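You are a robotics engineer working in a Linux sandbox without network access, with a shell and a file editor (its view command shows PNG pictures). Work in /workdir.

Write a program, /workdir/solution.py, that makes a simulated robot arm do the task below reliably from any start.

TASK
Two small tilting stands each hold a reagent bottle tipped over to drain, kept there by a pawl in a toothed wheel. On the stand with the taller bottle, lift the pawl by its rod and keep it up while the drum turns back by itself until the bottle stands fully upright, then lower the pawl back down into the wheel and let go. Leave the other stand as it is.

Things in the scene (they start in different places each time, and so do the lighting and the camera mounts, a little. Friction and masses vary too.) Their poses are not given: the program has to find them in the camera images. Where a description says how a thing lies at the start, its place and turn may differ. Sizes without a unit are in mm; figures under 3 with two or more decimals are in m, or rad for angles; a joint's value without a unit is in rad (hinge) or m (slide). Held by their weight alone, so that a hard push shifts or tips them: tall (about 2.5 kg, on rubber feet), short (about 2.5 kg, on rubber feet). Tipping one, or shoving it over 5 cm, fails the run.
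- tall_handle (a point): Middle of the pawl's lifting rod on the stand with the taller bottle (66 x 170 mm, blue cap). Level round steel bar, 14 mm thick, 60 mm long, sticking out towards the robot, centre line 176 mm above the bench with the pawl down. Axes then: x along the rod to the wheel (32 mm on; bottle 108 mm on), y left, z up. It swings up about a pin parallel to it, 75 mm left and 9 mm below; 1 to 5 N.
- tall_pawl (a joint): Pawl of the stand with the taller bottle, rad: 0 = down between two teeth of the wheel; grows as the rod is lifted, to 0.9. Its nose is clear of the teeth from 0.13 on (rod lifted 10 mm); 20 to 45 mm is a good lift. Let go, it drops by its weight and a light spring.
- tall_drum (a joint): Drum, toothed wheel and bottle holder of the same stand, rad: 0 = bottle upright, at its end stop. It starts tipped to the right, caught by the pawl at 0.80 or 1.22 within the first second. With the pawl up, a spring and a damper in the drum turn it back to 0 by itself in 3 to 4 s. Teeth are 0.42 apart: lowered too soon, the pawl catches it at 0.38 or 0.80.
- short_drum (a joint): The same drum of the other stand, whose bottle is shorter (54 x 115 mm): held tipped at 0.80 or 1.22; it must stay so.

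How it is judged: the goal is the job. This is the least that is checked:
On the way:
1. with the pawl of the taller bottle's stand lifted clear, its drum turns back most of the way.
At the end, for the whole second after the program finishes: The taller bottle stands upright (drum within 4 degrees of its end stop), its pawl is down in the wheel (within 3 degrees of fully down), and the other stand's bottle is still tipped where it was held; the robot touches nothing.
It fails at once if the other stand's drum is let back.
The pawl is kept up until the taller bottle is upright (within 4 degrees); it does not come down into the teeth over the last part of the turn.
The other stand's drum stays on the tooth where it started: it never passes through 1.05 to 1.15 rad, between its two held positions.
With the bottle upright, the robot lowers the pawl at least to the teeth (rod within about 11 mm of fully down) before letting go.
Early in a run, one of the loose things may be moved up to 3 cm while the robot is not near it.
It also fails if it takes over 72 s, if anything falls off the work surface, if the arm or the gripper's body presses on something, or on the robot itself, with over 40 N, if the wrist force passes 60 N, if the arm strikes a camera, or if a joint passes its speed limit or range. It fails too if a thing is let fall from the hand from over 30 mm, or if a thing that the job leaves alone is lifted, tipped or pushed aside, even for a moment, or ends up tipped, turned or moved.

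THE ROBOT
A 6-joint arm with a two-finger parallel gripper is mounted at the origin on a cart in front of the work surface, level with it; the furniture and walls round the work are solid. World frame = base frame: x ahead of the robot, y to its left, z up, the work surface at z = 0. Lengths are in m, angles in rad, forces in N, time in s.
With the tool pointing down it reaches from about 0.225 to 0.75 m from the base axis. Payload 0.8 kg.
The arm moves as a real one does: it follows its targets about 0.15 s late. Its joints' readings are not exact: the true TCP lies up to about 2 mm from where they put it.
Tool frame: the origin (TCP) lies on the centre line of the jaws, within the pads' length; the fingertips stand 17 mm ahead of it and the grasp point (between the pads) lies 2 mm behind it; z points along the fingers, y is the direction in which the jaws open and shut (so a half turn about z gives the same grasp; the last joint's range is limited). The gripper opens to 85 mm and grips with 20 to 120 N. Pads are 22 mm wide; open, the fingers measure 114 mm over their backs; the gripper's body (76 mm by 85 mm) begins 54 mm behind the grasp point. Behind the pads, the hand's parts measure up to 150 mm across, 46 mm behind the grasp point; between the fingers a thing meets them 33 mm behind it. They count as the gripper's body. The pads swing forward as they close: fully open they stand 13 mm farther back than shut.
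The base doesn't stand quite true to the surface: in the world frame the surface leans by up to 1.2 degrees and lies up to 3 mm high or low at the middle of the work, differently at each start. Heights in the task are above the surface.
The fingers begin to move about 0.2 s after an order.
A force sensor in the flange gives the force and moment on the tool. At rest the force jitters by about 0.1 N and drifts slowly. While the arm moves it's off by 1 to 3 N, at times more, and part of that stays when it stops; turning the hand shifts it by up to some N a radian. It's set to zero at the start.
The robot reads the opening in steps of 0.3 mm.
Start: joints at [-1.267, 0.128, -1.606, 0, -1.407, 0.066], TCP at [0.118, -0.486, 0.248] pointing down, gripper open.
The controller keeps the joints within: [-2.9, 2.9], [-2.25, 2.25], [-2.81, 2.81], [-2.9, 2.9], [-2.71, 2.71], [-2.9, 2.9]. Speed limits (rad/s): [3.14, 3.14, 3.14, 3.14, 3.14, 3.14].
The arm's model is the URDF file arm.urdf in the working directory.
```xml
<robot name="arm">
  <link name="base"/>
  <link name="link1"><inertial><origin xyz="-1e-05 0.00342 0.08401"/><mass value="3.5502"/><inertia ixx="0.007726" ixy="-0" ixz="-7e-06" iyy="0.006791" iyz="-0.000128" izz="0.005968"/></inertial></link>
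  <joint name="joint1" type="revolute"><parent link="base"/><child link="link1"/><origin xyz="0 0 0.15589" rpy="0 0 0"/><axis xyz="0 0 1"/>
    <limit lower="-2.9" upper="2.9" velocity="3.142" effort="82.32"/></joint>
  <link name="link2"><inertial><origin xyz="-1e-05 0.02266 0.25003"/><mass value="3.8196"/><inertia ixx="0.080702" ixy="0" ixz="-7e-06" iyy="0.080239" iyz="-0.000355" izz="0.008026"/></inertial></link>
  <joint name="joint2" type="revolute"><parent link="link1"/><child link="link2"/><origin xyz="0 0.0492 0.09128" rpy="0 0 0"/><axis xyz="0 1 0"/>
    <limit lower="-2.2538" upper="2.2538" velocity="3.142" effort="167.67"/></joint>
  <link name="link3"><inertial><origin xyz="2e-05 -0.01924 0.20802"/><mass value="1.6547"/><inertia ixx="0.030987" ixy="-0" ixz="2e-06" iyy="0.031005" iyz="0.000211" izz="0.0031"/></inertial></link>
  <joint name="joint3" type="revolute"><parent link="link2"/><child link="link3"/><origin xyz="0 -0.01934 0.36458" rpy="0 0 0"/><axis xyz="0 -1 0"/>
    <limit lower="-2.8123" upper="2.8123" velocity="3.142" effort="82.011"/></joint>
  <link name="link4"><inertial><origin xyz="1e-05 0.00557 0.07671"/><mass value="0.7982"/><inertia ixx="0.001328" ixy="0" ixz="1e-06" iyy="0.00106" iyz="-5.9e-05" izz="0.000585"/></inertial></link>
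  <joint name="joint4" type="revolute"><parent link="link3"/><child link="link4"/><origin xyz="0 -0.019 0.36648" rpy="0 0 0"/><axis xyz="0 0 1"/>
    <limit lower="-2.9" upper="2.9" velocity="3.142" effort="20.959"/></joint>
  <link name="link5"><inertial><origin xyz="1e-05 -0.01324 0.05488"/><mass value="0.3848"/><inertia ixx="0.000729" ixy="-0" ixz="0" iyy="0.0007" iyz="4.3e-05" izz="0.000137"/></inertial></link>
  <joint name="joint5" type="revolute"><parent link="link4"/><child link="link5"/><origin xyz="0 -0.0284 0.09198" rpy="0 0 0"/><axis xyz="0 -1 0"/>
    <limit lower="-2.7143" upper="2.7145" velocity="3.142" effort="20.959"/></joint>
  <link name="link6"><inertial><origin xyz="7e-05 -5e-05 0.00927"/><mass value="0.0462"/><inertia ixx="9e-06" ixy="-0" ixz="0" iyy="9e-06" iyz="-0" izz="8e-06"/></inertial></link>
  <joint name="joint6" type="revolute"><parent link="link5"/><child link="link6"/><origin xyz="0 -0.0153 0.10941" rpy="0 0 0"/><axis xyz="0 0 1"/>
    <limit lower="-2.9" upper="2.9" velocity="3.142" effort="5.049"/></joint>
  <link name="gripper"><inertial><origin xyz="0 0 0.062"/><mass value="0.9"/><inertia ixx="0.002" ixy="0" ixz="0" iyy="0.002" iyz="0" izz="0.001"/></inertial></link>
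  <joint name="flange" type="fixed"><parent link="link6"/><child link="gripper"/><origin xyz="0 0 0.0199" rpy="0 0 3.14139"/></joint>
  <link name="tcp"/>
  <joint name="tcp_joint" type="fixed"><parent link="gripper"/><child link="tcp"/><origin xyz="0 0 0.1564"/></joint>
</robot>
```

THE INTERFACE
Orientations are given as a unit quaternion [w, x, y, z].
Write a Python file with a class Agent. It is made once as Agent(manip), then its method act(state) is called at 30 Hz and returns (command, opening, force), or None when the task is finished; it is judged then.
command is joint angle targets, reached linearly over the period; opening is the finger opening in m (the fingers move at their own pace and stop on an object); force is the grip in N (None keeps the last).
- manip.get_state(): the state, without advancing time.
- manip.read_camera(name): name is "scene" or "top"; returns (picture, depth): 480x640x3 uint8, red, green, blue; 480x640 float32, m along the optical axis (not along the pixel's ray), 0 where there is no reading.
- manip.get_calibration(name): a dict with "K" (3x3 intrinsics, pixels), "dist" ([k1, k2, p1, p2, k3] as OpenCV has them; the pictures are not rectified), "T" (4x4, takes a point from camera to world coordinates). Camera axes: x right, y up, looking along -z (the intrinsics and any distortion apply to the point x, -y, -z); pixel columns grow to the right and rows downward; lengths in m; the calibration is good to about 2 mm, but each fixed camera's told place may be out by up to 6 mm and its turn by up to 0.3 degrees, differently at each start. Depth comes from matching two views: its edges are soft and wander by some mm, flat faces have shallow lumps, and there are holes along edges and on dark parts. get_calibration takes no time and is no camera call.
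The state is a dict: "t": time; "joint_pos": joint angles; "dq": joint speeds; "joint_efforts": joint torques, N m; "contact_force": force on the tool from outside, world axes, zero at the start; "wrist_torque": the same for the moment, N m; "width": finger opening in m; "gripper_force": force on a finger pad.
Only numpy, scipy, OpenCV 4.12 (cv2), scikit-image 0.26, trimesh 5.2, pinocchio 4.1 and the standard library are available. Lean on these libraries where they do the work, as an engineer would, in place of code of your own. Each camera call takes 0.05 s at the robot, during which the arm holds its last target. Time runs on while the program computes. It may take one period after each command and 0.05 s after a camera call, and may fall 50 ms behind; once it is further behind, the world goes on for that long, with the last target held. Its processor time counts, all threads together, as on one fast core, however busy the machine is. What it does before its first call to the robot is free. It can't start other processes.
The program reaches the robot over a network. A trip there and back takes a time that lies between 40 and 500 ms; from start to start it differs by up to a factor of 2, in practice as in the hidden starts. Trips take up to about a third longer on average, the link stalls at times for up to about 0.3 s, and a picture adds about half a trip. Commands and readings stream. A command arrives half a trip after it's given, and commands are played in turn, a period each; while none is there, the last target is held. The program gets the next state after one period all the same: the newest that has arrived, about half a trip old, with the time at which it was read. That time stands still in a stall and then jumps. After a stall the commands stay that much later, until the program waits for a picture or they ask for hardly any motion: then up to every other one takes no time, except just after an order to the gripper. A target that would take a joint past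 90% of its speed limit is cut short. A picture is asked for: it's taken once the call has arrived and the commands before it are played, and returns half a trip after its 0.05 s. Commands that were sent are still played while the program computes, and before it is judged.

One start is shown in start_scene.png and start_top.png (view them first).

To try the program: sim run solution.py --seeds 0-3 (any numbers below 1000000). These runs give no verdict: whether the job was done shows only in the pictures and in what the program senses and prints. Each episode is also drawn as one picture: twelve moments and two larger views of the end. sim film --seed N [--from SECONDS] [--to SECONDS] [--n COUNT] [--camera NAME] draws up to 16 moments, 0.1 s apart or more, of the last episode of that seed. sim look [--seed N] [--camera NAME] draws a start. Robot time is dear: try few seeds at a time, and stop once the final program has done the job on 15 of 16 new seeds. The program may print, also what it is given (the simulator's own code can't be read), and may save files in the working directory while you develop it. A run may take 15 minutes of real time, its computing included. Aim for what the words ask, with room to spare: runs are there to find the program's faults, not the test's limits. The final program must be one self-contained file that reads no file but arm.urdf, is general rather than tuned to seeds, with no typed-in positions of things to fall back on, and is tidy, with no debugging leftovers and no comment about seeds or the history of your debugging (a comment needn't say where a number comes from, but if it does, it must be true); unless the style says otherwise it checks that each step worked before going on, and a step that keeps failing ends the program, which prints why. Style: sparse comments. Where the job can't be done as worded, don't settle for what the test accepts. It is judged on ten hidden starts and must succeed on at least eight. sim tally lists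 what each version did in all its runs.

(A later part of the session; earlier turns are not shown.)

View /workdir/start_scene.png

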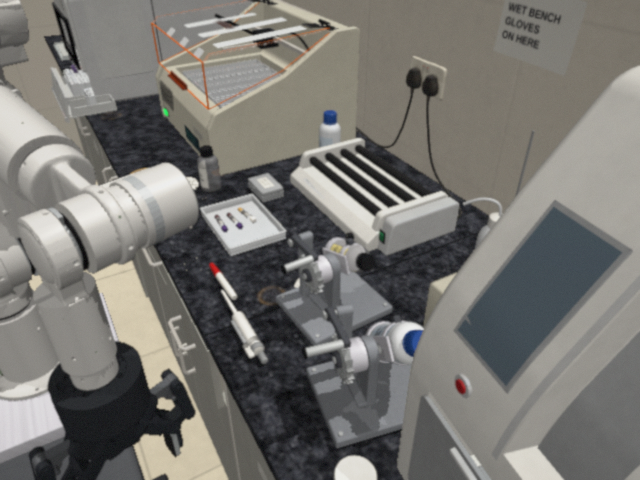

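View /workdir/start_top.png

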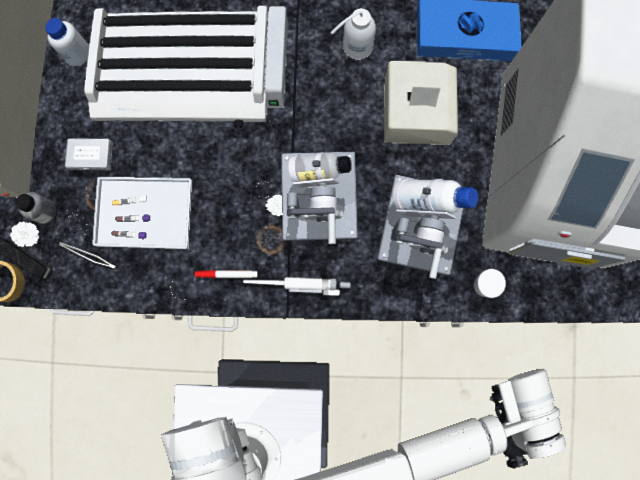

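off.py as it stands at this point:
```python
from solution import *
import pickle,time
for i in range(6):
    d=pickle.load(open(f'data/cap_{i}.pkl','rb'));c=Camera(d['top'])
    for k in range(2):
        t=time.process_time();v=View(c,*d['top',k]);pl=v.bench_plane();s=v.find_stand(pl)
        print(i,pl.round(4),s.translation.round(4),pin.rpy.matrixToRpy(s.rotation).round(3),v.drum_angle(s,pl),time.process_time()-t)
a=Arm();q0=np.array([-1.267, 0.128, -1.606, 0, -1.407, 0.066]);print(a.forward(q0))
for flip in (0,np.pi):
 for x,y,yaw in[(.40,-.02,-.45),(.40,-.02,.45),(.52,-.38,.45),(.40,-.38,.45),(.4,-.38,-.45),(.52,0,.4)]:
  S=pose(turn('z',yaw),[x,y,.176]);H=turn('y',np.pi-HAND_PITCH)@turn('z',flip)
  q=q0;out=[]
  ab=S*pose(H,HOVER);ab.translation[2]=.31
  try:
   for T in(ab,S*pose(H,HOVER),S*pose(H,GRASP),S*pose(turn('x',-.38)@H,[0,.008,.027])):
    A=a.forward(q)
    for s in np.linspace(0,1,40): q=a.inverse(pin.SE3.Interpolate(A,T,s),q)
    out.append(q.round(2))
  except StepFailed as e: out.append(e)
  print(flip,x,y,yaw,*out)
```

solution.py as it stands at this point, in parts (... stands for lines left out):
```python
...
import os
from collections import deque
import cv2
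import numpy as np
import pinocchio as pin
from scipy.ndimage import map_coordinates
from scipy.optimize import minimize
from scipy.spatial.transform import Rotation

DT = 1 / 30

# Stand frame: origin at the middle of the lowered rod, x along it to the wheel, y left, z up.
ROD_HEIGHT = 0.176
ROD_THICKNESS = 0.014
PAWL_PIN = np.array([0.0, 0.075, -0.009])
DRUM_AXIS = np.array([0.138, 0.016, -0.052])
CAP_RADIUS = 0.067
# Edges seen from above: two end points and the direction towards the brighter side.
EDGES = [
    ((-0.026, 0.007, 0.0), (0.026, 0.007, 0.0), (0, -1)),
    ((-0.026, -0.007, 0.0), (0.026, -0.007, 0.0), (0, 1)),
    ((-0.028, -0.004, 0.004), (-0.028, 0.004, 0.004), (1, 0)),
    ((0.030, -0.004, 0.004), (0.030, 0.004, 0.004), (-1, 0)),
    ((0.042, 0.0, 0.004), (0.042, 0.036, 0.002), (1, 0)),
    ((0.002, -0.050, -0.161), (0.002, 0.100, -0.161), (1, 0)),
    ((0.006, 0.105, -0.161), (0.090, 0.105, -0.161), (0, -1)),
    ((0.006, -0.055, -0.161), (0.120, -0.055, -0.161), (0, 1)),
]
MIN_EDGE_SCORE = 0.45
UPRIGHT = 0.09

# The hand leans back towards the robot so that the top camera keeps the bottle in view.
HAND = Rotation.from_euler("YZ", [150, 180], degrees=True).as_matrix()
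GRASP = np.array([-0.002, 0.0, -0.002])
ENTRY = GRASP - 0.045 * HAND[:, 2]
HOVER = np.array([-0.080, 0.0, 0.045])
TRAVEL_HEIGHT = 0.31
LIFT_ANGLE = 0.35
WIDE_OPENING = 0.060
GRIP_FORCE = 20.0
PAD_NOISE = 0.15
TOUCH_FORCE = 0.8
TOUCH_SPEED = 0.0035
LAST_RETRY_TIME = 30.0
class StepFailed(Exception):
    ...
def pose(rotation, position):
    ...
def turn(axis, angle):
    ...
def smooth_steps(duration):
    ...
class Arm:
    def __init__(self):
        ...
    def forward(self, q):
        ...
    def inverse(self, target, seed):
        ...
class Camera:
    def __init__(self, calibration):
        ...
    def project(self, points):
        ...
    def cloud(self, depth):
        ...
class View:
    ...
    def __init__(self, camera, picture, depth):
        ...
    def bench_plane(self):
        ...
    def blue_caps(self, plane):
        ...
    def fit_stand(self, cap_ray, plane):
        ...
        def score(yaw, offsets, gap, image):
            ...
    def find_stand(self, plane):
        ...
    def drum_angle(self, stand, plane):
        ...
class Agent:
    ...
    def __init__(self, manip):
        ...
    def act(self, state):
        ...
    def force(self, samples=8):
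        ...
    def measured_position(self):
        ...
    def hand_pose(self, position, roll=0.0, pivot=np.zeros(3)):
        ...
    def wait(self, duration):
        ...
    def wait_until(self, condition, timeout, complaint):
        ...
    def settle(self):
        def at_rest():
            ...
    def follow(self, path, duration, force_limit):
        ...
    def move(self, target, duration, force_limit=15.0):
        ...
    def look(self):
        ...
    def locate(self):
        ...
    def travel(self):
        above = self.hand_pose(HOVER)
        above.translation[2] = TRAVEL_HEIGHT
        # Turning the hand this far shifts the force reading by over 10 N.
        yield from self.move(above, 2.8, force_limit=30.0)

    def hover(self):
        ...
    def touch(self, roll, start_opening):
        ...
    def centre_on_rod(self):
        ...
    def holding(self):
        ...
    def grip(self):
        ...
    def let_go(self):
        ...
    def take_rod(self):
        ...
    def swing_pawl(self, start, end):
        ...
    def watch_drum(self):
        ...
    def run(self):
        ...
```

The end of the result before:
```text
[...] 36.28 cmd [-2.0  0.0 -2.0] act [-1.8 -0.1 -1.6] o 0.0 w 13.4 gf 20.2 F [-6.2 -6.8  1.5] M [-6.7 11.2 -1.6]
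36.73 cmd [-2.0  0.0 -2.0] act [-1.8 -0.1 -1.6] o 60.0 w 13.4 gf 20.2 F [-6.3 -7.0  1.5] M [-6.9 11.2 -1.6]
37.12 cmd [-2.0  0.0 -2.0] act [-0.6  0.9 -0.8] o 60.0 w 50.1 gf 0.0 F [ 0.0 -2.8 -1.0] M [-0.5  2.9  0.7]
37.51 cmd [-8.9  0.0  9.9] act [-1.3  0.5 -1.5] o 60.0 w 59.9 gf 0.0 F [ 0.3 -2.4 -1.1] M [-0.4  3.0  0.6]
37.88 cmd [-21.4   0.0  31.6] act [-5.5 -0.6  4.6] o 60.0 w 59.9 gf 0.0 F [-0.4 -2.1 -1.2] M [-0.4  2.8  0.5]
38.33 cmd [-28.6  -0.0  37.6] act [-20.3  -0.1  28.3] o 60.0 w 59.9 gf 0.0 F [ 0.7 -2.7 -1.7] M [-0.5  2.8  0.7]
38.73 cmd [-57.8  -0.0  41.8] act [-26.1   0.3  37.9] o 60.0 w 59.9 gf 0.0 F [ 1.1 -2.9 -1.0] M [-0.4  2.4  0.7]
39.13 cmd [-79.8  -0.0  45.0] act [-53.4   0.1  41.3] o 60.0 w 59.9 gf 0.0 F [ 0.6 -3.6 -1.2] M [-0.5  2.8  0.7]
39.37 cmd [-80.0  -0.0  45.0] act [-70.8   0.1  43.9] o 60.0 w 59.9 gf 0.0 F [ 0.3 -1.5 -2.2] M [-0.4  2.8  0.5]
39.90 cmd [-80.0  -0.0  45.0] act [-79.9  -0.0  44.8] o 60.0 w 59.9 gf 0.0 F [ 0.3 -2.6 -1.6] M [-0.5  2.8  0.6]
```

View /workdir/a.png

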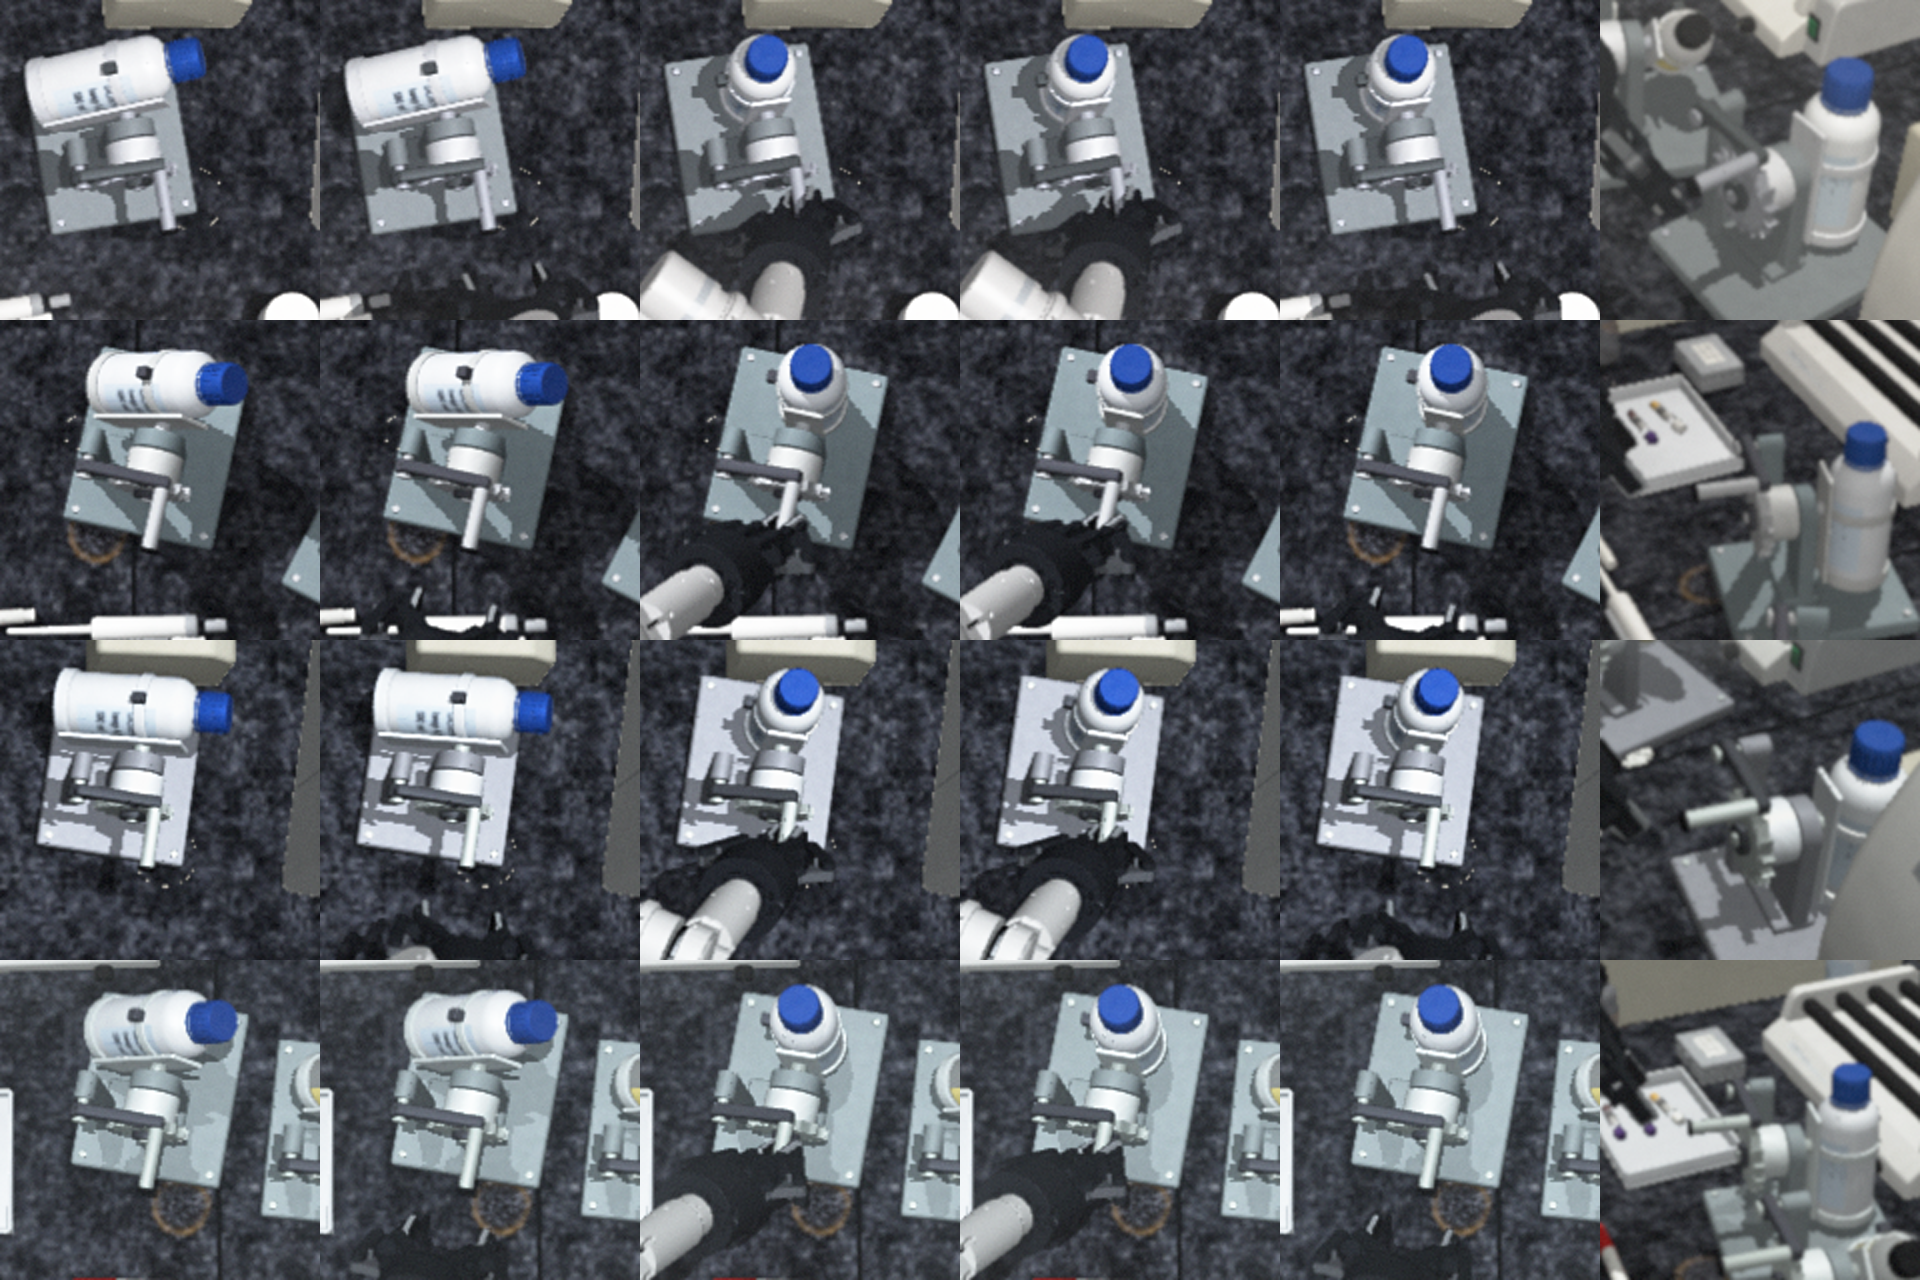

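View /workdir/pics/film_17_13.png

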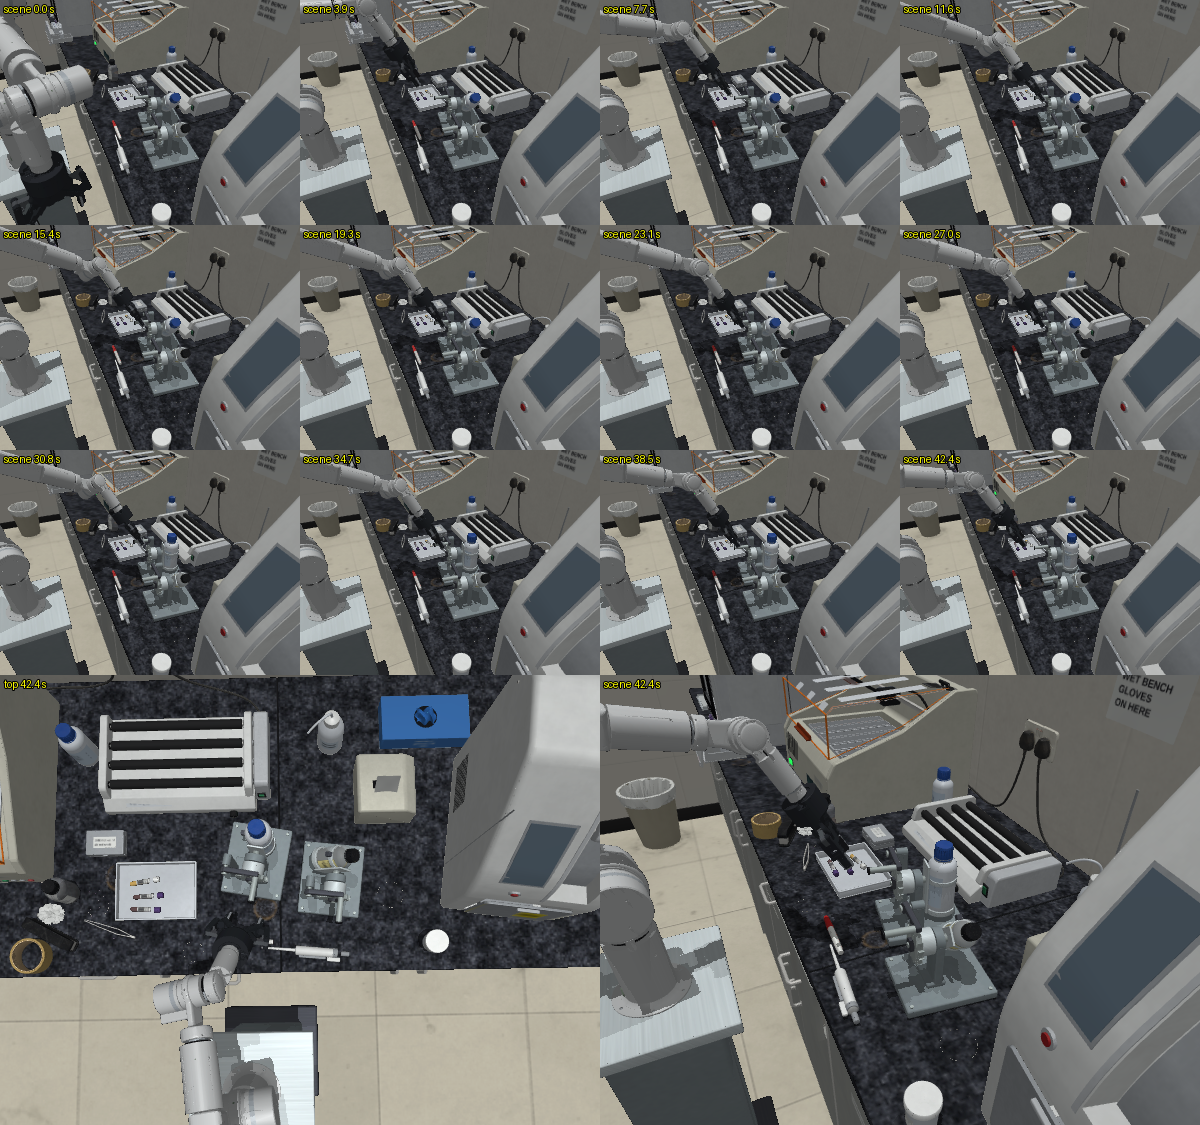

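```bash
cd /workdir; cat > off.py <<'E'
from solution import *
import pickle,glob,itertools
class M:
    def get_calibration(s,n): return pickle.load(open('data/cap_0.pkl','rb'))[n]
A=Agent(M());a=A.arm;q0=np.array([-1.267, 0.128, -1.606, 0, -1.407, 0.066]);Q=[];V=[]
for x,y,yaw in itertools.product((.38,.46,.55),(-.41,-.2,.04),(-.5,0,.5)):
    A.stand=pose(turn('z',yaw),[x,y,.176]);A.q=q0;A.forces.append(np.zeros(3));qs=[q0]
    try:
        for g in(A.travel(),A.move(A.hand_pose(HOVER),1),A.move(A.hand_pose(ENTRY,.35),1.4),A.move(A.hand_pose(GRASP,.35),2),A.move(A.hand_pose(GRASP),1.6),A.move(A.hand_pose(GRASP,.35,PAWL_PIN),2.5)):
            for _ in g: qs.append(A.q)
    except StepFailed as e: print(x,y,yaw,e)
    Q+=qs;V.append(abs(np.diff(qs,axis=0)).max()*30)
print(np.min(Q,0).round(2),np.max(Q,0).round(2),np.round(V,1))
rng=np.random.default_rng(0)
items=[(d['top'],d['top',0],None) for d in(pickle.load(open(f,'rb')) for f in sorted(glob.glob('data/*')))]
items+=[(d['top'],d['pics'][1][2],d['pics'][-2][2]) for d in(pickle.load(open(f,'rb')) for f in sorted(glob.glob('logs/*'))[6:])]
for cal,(im,dep),end in items:
    c=Camera(cal);out=[]
    for g,n in((1,0),(.5,4),(1.5,4)):
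        v=View(c,np.clip(im*g+rng.normal(0,n,im.shape),0,255).astype(np.uint8),dep);pl=v.bench_plane()
        f=[v.fit_stand(r,pl) for r in v.blue_caps(pl)];s,S=max(f,key=lambda f:f[0])
        if g==1:S0=S
        out.append('%.2f %.1fmm'%(s,1e3*np.linalg.norm(S.translation-S0.translation)))
    if end:
        p=S0.act(DRUM_AXIS+[0,0,CAP_RADIUS])-c.origin
        out.append(min(np.linalg.norm(np.cross(p,r/np.linalg.norm(r))) for r in View(c,*end).blue_caps(pl)).round(4))
    print(out)
E
python3 off.py
```

```text
[-1.27 -0.97 -2.55 -0.72 -1.58 -1.97] [ 0.79  0.58 -1.08  0.66 -0.49  1.43] [0.8 0.7 1.  0.6 0.7 0.9 1.8 1.4 0.8 0.7 0.6 0.9 0.6 0.7 0.8 1.5 1.1 0.7
 0.7 0.6 0.8 0.7 0.8 0.7 1.3 1.  0.7]
['0.70 0.0mm', '0.64 0.0mm', '0.68 0.1mm']
['0.61 0.0mm', '0.56 0.1mm', '0.62 0.4mm']
['0.60 0.0mm', '0.53 0.0mm', '0.61 0.3mm']
['0.67 0.0mm', '0.61 0.1mm', '0.66 0.7mm']
['0.66 0.0mm', '0.61 0.4mm', '0.63 0.4mm']
['0.58 0.0mm', '0.53 0.1mm', '0.58 0.3mm']
['0.60 0.0mm', '0.54 0.3mm', '0.60 0.3mm', np.float64(0.0056)]
['0.66 0.0mm', '0.60 0.2mm', '0.63 0.8mm', np.float64(0.0068)]
['0.60 0.0mm', '0.55 0.1mm', '0.57 0.2mm', np.float64(0.0061)]
['0.58 0.0mm', '0.51 0.4mm', '0.57 0.5mm', np.float64(0.0057)]
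['0.65 0.0mm', '0.56 0.1mm', '0.63 0.4mm', np.float64(0.0057)]
```

```bash
cd /workdir; sed -i 's/DRUM_AXIS = np.array(\[0.138/DRUM_AXIS = np.array([0.144/; s/MIN_EDGE_SCORE = 0.45/MIN_EDGE_SCORE = 0.42/; s/^CAP_RADIUS = 0.067/CAP_ORBIT = 0.067/; s/CAP_RADIUS/CAP_ORBIT/' solution.py off.py; sed -i 's/# Turning the hand this far shifts the force reading by over 10 N./# Turning the hand this far can shift the force reading by over 10 N./' solution.py; python3 off.py | tail -5; sed -n 1,60p solution.py; sim run solution.py --seeds 100-107
```

```text
['0.60 0.0mm', '0.54 0.3mm', '0.60 0.3mm', np.float64(0.0009)]
['0.66 0.0mm', '0.60 0.2mm', '0.63 0.8mm', np.float64(0.0013)]
['0.60 0.0mm', '0.55 0.1mm', '0.57 0.2mm', np.float64(0.0014)]
['0.58 0.0mm', '0.51 0.4mm', '0.57 0.5mm', np.float64(0.001)]
['0.65 0.0mm', '0.56 0.1mm', '0.63 0.4mm', np.float64(0.0005)]
"""Stand the taller bottle upright: lift its pawl by the rod, wait for the drum, lower the pawl."""
import os
from collections import deque

import cv2
import numpy as np
import pinocchio as pin
from scipy.ndimage import map_coordinates
from scipy.optimize import minimize
from scipy.spatial.transform import Rotation

DT = 1 / 30

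# Stand frame: origin at the middle of the lowered rod, x along it to the wheel, y left, z up.
ROD_HEIGHT = 0.176
ROD_THICKNESS = 0.014
PAWL_PIN = np.array([0.0, 0.075, -0.009])
DRUM_AXIS = np.array([0.144, 0.016, -0.052])
CAP_ORBIT = 0.067
# Edges seen from above: two end points and the direction towards the brighter side.
EDGES = [
    ((-0.026, 0.007, 0.0), (0.026, 0.007, 0.0), (0, -1)),
    ((-0.026, -0.007, 0.0), (0.026, -0.007, 0.0), (0, 1)),
    ((-0.028, -0.004, 0.004), (-0.028, 0.004, 0.004), (1, 0)),
    ((0.030, -0.004, 0.004), (0.030, 0.004, 0.004), (-1, 0)),
    ((0.042, 0.0, 0.004), (0.042, 0.036, 0.002), (1, 0)),
    ((0.002, -0.050, -0.161), (0.002, 0.100, -0.161), (1, 0)),
    ((0.006, 0.105, -0.161), (0.090, 0.105, -0.161), (0, -1)),
    ((0.006, -0.055, -0.161), (0.120, -0.055, -0.161), (0, 1)),
]
MIN_EDGE_SCORE = 0.42
UPRIGHT = 0.09

# The hand leans back towards the robot so that the top camera keeps the bottle in view.
HAND = Rotation.from_euler("YZ", [150, 180], degrees=True).as_matrix()
GRASP = np.array([-0.002, 0.0, -0.002])
ENTRY = GRASP - 0.045 * HAND[:, 2]
HOVER = np.array([-0.080, 0.0, 0.045])
TRAVEL_HEIGHT = 0.31
LIFT_ANGLE = 0.35

WIDE_OPENING = 0.060
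GRIP_FORCE = 20.0
PAD_NOISE = 0.15
TOUCH_FORCE = 0.8
TOUCH_SPEED = 0.0035
LAST_RETRY_TIME = 30.0


class StepFailed(Exception):
    pass


def pose(rotation, position):
    return pin.SE3(np.array(rotation, float), np.array(position, float))


def turn(axis, angle):
    return Rotation.from_euler(axis, angle).as_matrix()

seed 100: ran (42.67 s, 0.3 s of it while the program computed)
  peaks (forces smoothed over 0.04 s; joint_speed as a share of its limit): {'wrist_N': 7.16, 'joint_speed': 0.23}
  printed:
    Done: the bottle is upright and the pawl is down.
seed 101: ran (44.78 s, 0.68 s of it while the program computed)
  peaks (forces smoothed over 0.04 s; joint_speed as a share of its limit): {'wrist_N': 4.76, 'joint_speed': 0.22}
  printed:
    Done: the bottle is upright and the pawl is down.
seed 102: ran (44.46 s, 0.51 s of it while the program computed)
  peaks (forces smoothed over 0.04 s; joint_speed as a share of its limit): {'wrist_N': 5.97, 'joint_speed': 0.29}
  printed:
    Done: the bottle is upright and the pawl is down.
seed 103: ran (40.02 s, 0.45 s of it while the program computed)
  peaks (forces smoothed over 0.04 s; joint_speed as a share of its limit): {'wrist_N': 5.3, 'joint_speed': 0.19}
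  printed:
    Done: the bottle is upright and the pawl is down.
seed 104: ran (45.05 s, 0.47 s of it while the program computed)
  peaks (forces smoothed over 0.04 s; joint_speed as a share of its limit): {'wrist_N': 7.26, 'joint_speed': 0.26}
  printed:
    Done: the bottle is upright and the pawl is down.
seed 105: ran (37.97 s, 0.39 s of it while the program computed)
  peaks (forces smoothed over 0.04 s; joint_speed as a share of its limit): {'wrist_N': 5.7, 'joint_speed': 0.23}
  printed:
    Done: the bottle is upright and the pawl is down.
seed 106: ran (42.59 s, 0.37 s of it while the program computed)
  peaks (forces smoothed over 0.04 s; joint_speed as a share of its limit): {'wrist_N': 5.38, 'joint_speed': 0.18}
  printed:
    Done: the bottle is upright and the pawl is down.
seed 107: ran (41.83 s, 0.45 s of it while the program computed)
  peaks (forces smoothed over 0.04 s; joint_speed as a share of its limit): {'wrist_N': 7.48, 'joint_speed': 0.32}
  printed:
    Done: the bottle is upright and the pawl is down.
seed 100 drawn, picture: /workdir/pics/film_25_100.png
seed 101 drawn, picture: /workdir/pics/film_25_101.png
seed 102 drawn, picture: /workdir/pics/film_25_102.png
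seed 103 drawn, picture: /workdir/pics/film_25_103.png
seed 104 drawn, picture: /workdir/pics/film_25_104.png
seed 105 drawn, picture: /workdir/pics/film_25_105.png
seed 106 drawn, picture: /workdir/pics/film_25_106.png
seed 107 drawn, picture: /workdir/pics/film_25_107.png
8 run
```

```bash
cd /workdir; sim run solution.py --seeds 108-115; cat > ends.py <<'E'
import cv2,glob,numpy as np
for name,r in(('a',range(100,108)),('b',range(108,116))):
    t=[]
    for s in r:
        im=cv2.imread(glob.glob(f'pics/film_*_{s}.png')[0])
        a=cv2.resize(im[70:225,90:245],(320,320),interpolation=cv2.INTER_CUBIC)
        b=cv2.resize(im[790:1000,210:440],(320,320),interpolation=cv2.INTER_CUBIC)
        c=cv2.resize(im[820:1080,820:1080],(320,320),interpolation=cv2.INTER_CUBIC)
        x=(255*(np.hstack([a,b,c])/255.)**.75).astype(np.uint8);cv2.putText(x,str(s),(5,25),0,.8,(0,255,255),2);t.append(x)
    cv2.imwrite(name+'.png',np.vstack([np.hstack(t[i:i+2]) for i in range(0,8,2)]))
E
python3 ends.py
```

View /workdir/a.png

View /workdir/b.png

```text
seed 108: ran (43.61 s, 0.48 s of it while the program computed)
  peaks (forces smoothed over 0.04 s; joint_speed as a share of its limit): {'wrist_N': 6.96, 'joint_speed': 0.18}
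  printed:
    Done: the bottle is upright and the pawl is down.
seed 109: ran (42.31 s, 0.44 s of it while the program computed)
  peaks (forces smoothed over 0.04 s; joint_speed as a share of its limit): {'wrist_N': 6.48, 'joint_speed': 0.24}
  printed:
    Done: the bottle is upright and the pawl is down.
seed 110: ran (42.98 s, 0.38 s of it while the program computed)
  peaks (forces smoothed over 0.04 s; joint_speed as a share of its limit): {'wrist_N': 6.09, 'joint_speed': 0.17}
  printed:
    Done: the bottle is upright and the pawl is down.
seed 111: ran (42.15 s, 0.38 s of it while the program computed)
  peaks (forces smoothed over 0.04 s; joint_speed as a share of its limit): {'wrist_N': 7.98, 'joint_speed': 0.22}
  printed:
    Done: the bottle is upright and the pawl is down.
seed 112: ran (43.01 s, 0.35 s of it while the program computed)
  peaks (forces smoothed over 0.04 s; joint_speed as a share of its limit): {'wrist_N': 8.37, 'joint_speed': 0.33}
  printed:
    Done: the bottle is upright and the pawl is down.
seed 113: ran (42.43 s, 0.38 s of it while the program computed)
  peaks (forces smoothed over 0.04 s; joint_speed as a share of its limit): {'wrist_N': 6.98, 'joint_speed': 0.23}
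  printed:
    Done: the bottle is upright and the pawl is down.
seed 114: ran (42.95 s, 0.39 s of it while the program computed)
  peaks (forces smoothed over 0.04 s; joint_speed as a share of its limit): {'wrist_N': 8.02, 'joint_speed': 0.18}
  printed:
    Done: the bottle is upright and the pawl is down.
seed 115: ran (46.03 s, 0.42 s of it while the program computed)
  peaks (forces smoothed over 0.04 s; joint_speed as a share of its limit): {'wrist_N': 7.07, 'joint_speed': 0.18}
  printed:
    Done: the bottle is upright and the pawl is down.
seed 108 drawn, picture: /workdir/pics/film_33_108.png
seed 109 drawn, picture: /workdir/pics/film_33_109.png
seed 110 drawn, picture: /workdir/pics/film_33_110.png
seed 111 drawn, picture: /workdir/pics/film_33_111.png
seed 112 drawn, picture: /workdir/pics/film_33_112.png
seed 113 drawn, picture: /workdir/pics/film_33_113.png
seed 114 drawn, picture: /workdir/pics/film_33_114.png
seed 115 drawn, picture: /workdir/pics/film_33_115.png
8 run
```

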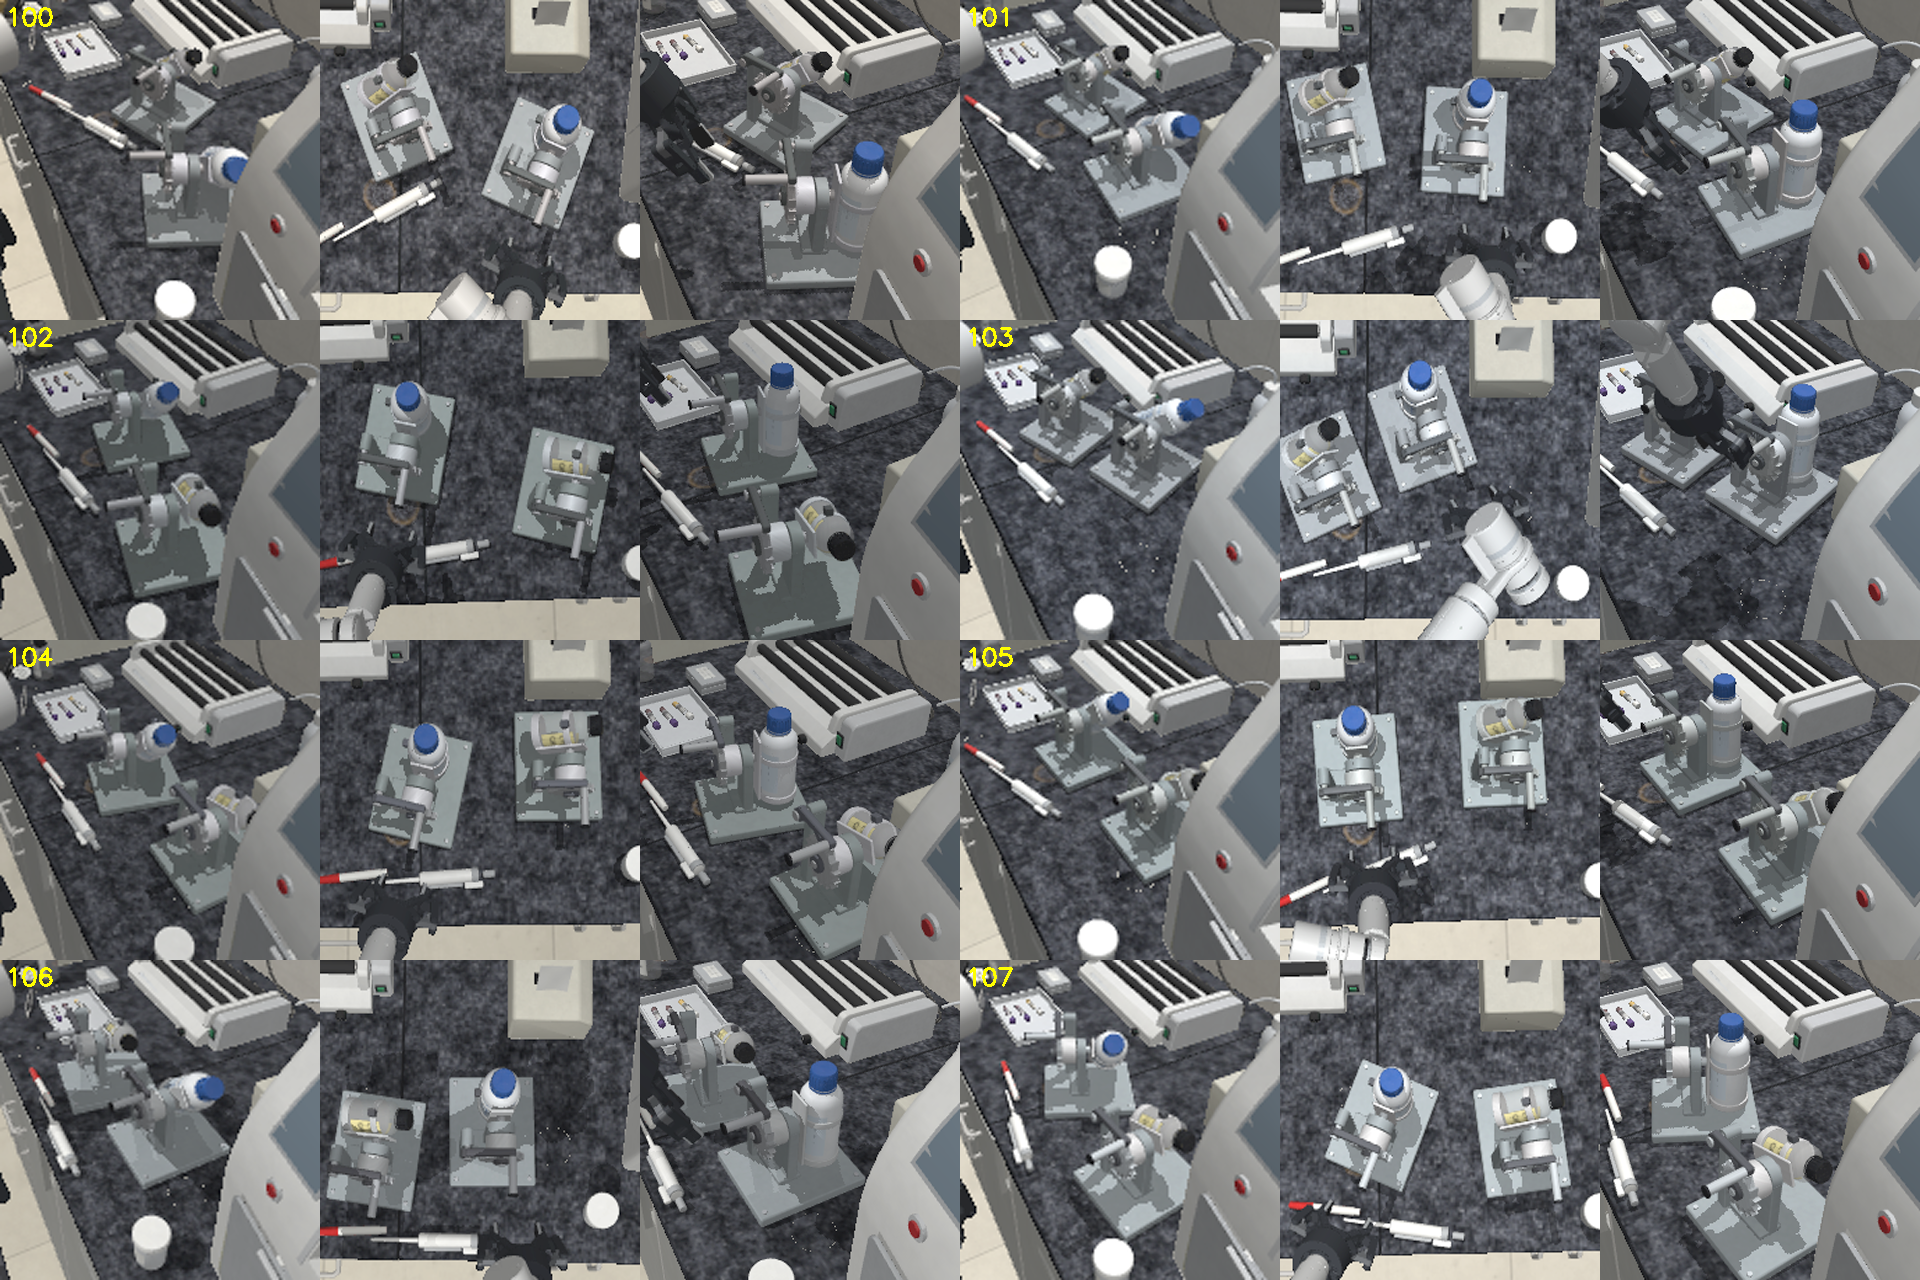

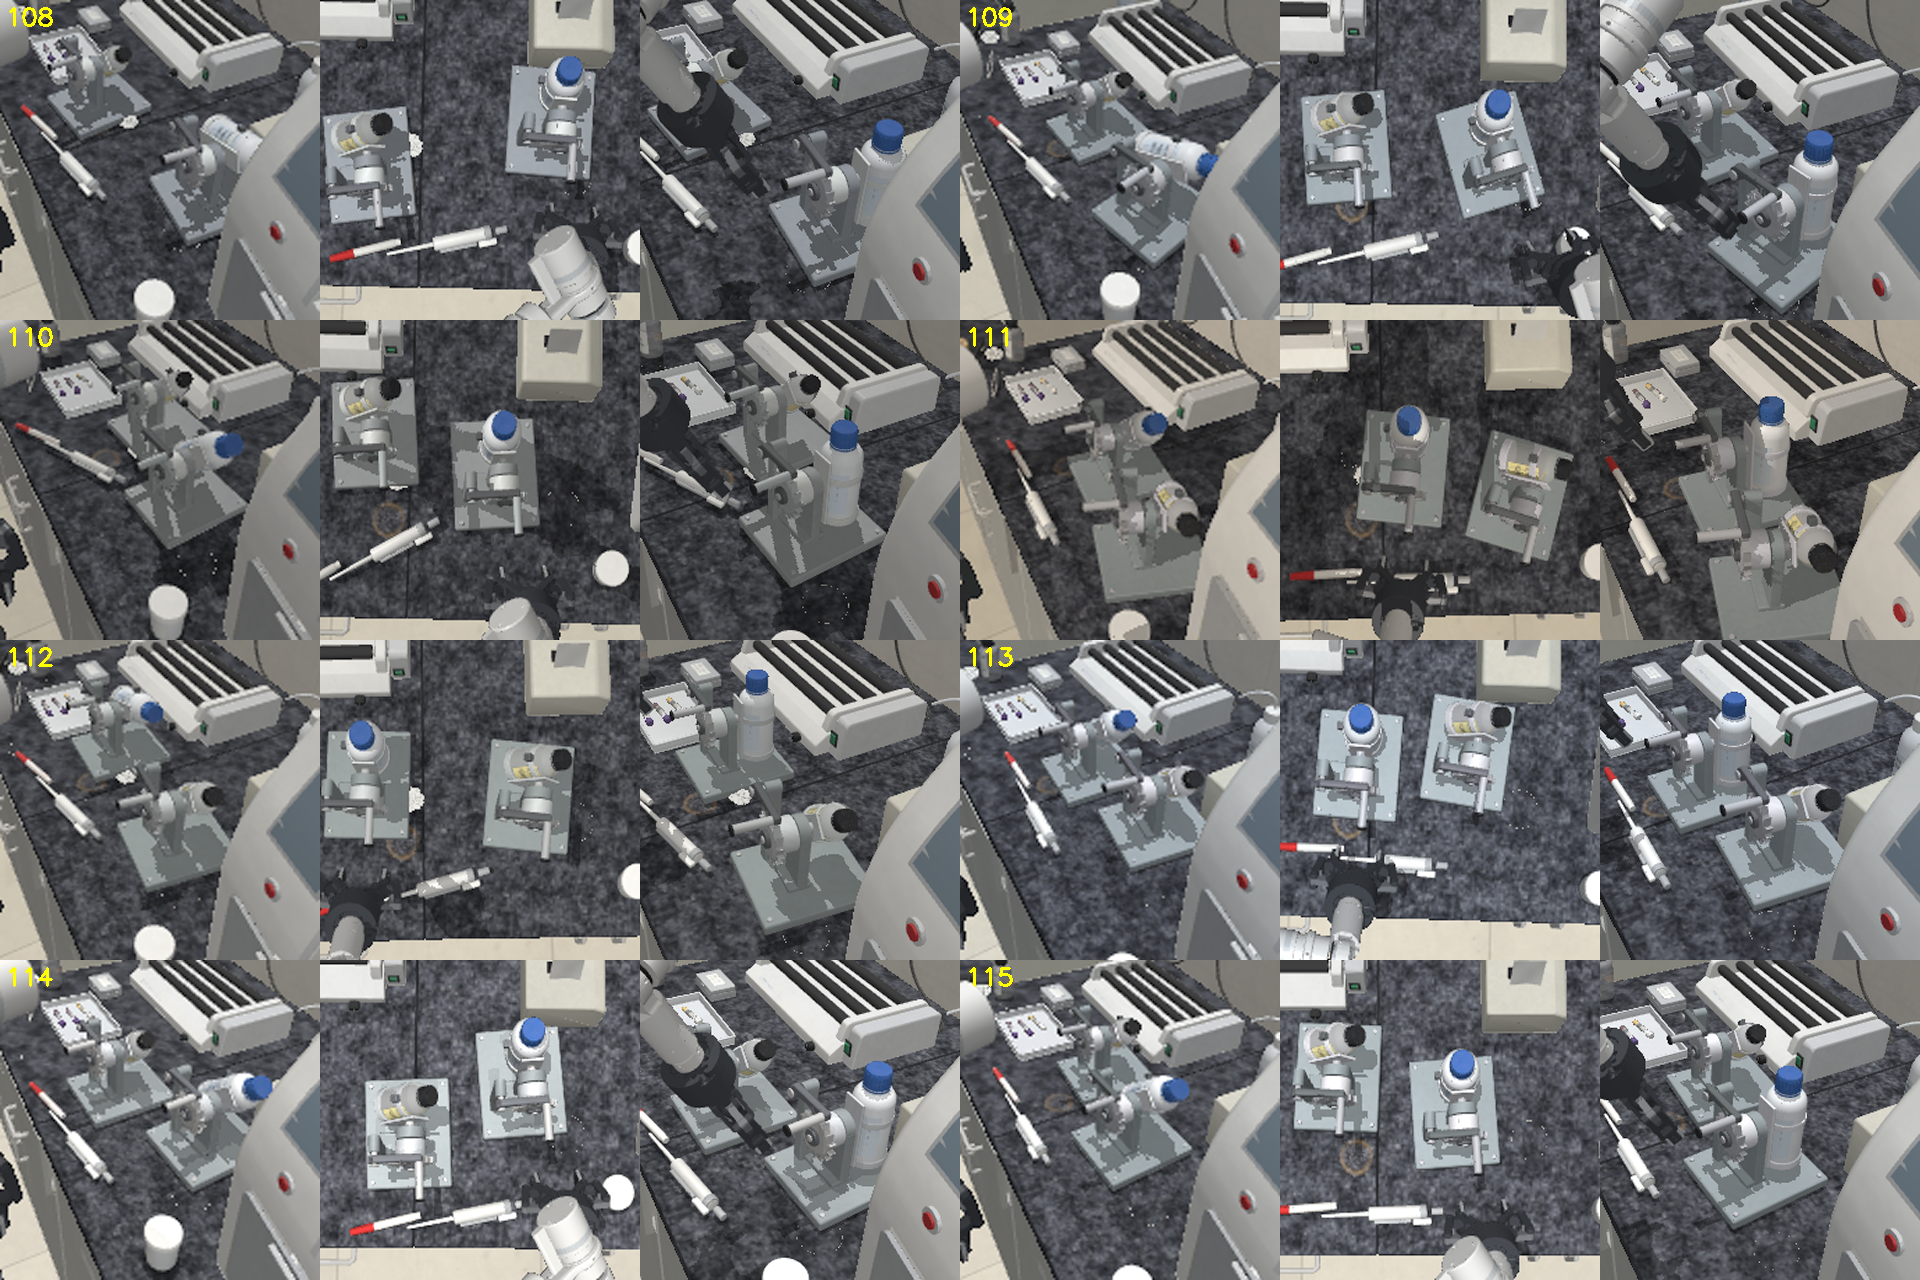

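```bash
cd /workdir; sim tally; rm -rf cap.py dev.py logtail.py viz.py viz2.py geo.py off.py plot.py pv.py pads.py ends.py a.png b.png data logs __pycache__; grep -n "print\|#" solution.py; ls
```

```text
version 1, cap.py: 6 runs, on seeds 0-5; peak wrist force 0 N, highest fall 0 mm, largest shift of a thing to be left alone 0 mm
version 2, dev.py: 1 runs, on seeds 0; peak wrist force 8 N, highest fall 0 mm, largest shift of a thing to be left alone 0 mm
version 3, dev.py: 2 runs, on seeds 0-1; peak wrist force 16 N, highest fall 0 mm, largest shift of a thing to be left alone 0 mm
version 4, dev.py: 3 runs, on seeds 0-2; peak wrist force 9 N, highest fall 0 mm, largest shift of a thing to be left alone 0 mm
version 5, dev.py: 5 runs, on seeds 1,10-13; peak wrist force 8 N, highest fall 0 mm, largest shift of a thing to be left alone 0 mm
version 6, solution.py as it stands: 16 runs, on seeds 100-115; peak wrist force 8 N, highest fall 0 mm, largest shift of a thing to be left alone 0 mm
14:# Stand frame: origin at the middle of the lowered rod, x along it to the wheel, y left, z up.
20:# Edges seen from above: two end points and the direction towards the brighter side.
34:# The hand leans back towards the robot so that the top camera keeps the bottle in view.
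173:            # Over a few centimetres the projection is linear in the stand's position.
232:            print(f"Stopped: {reason}.")
300:        # Turning the hand this far can shift the force reading by over 10 N.
323:            # The pad tells when the contact begins; the wrist, which drifts, only tells on which side.
382:                print(f"Trying again: {reason}.")
425:        print("Done: the bottle is upright and the pawl is down.")
arm.urdf
pics
solution.py
start_scene.png
start_top.png
```

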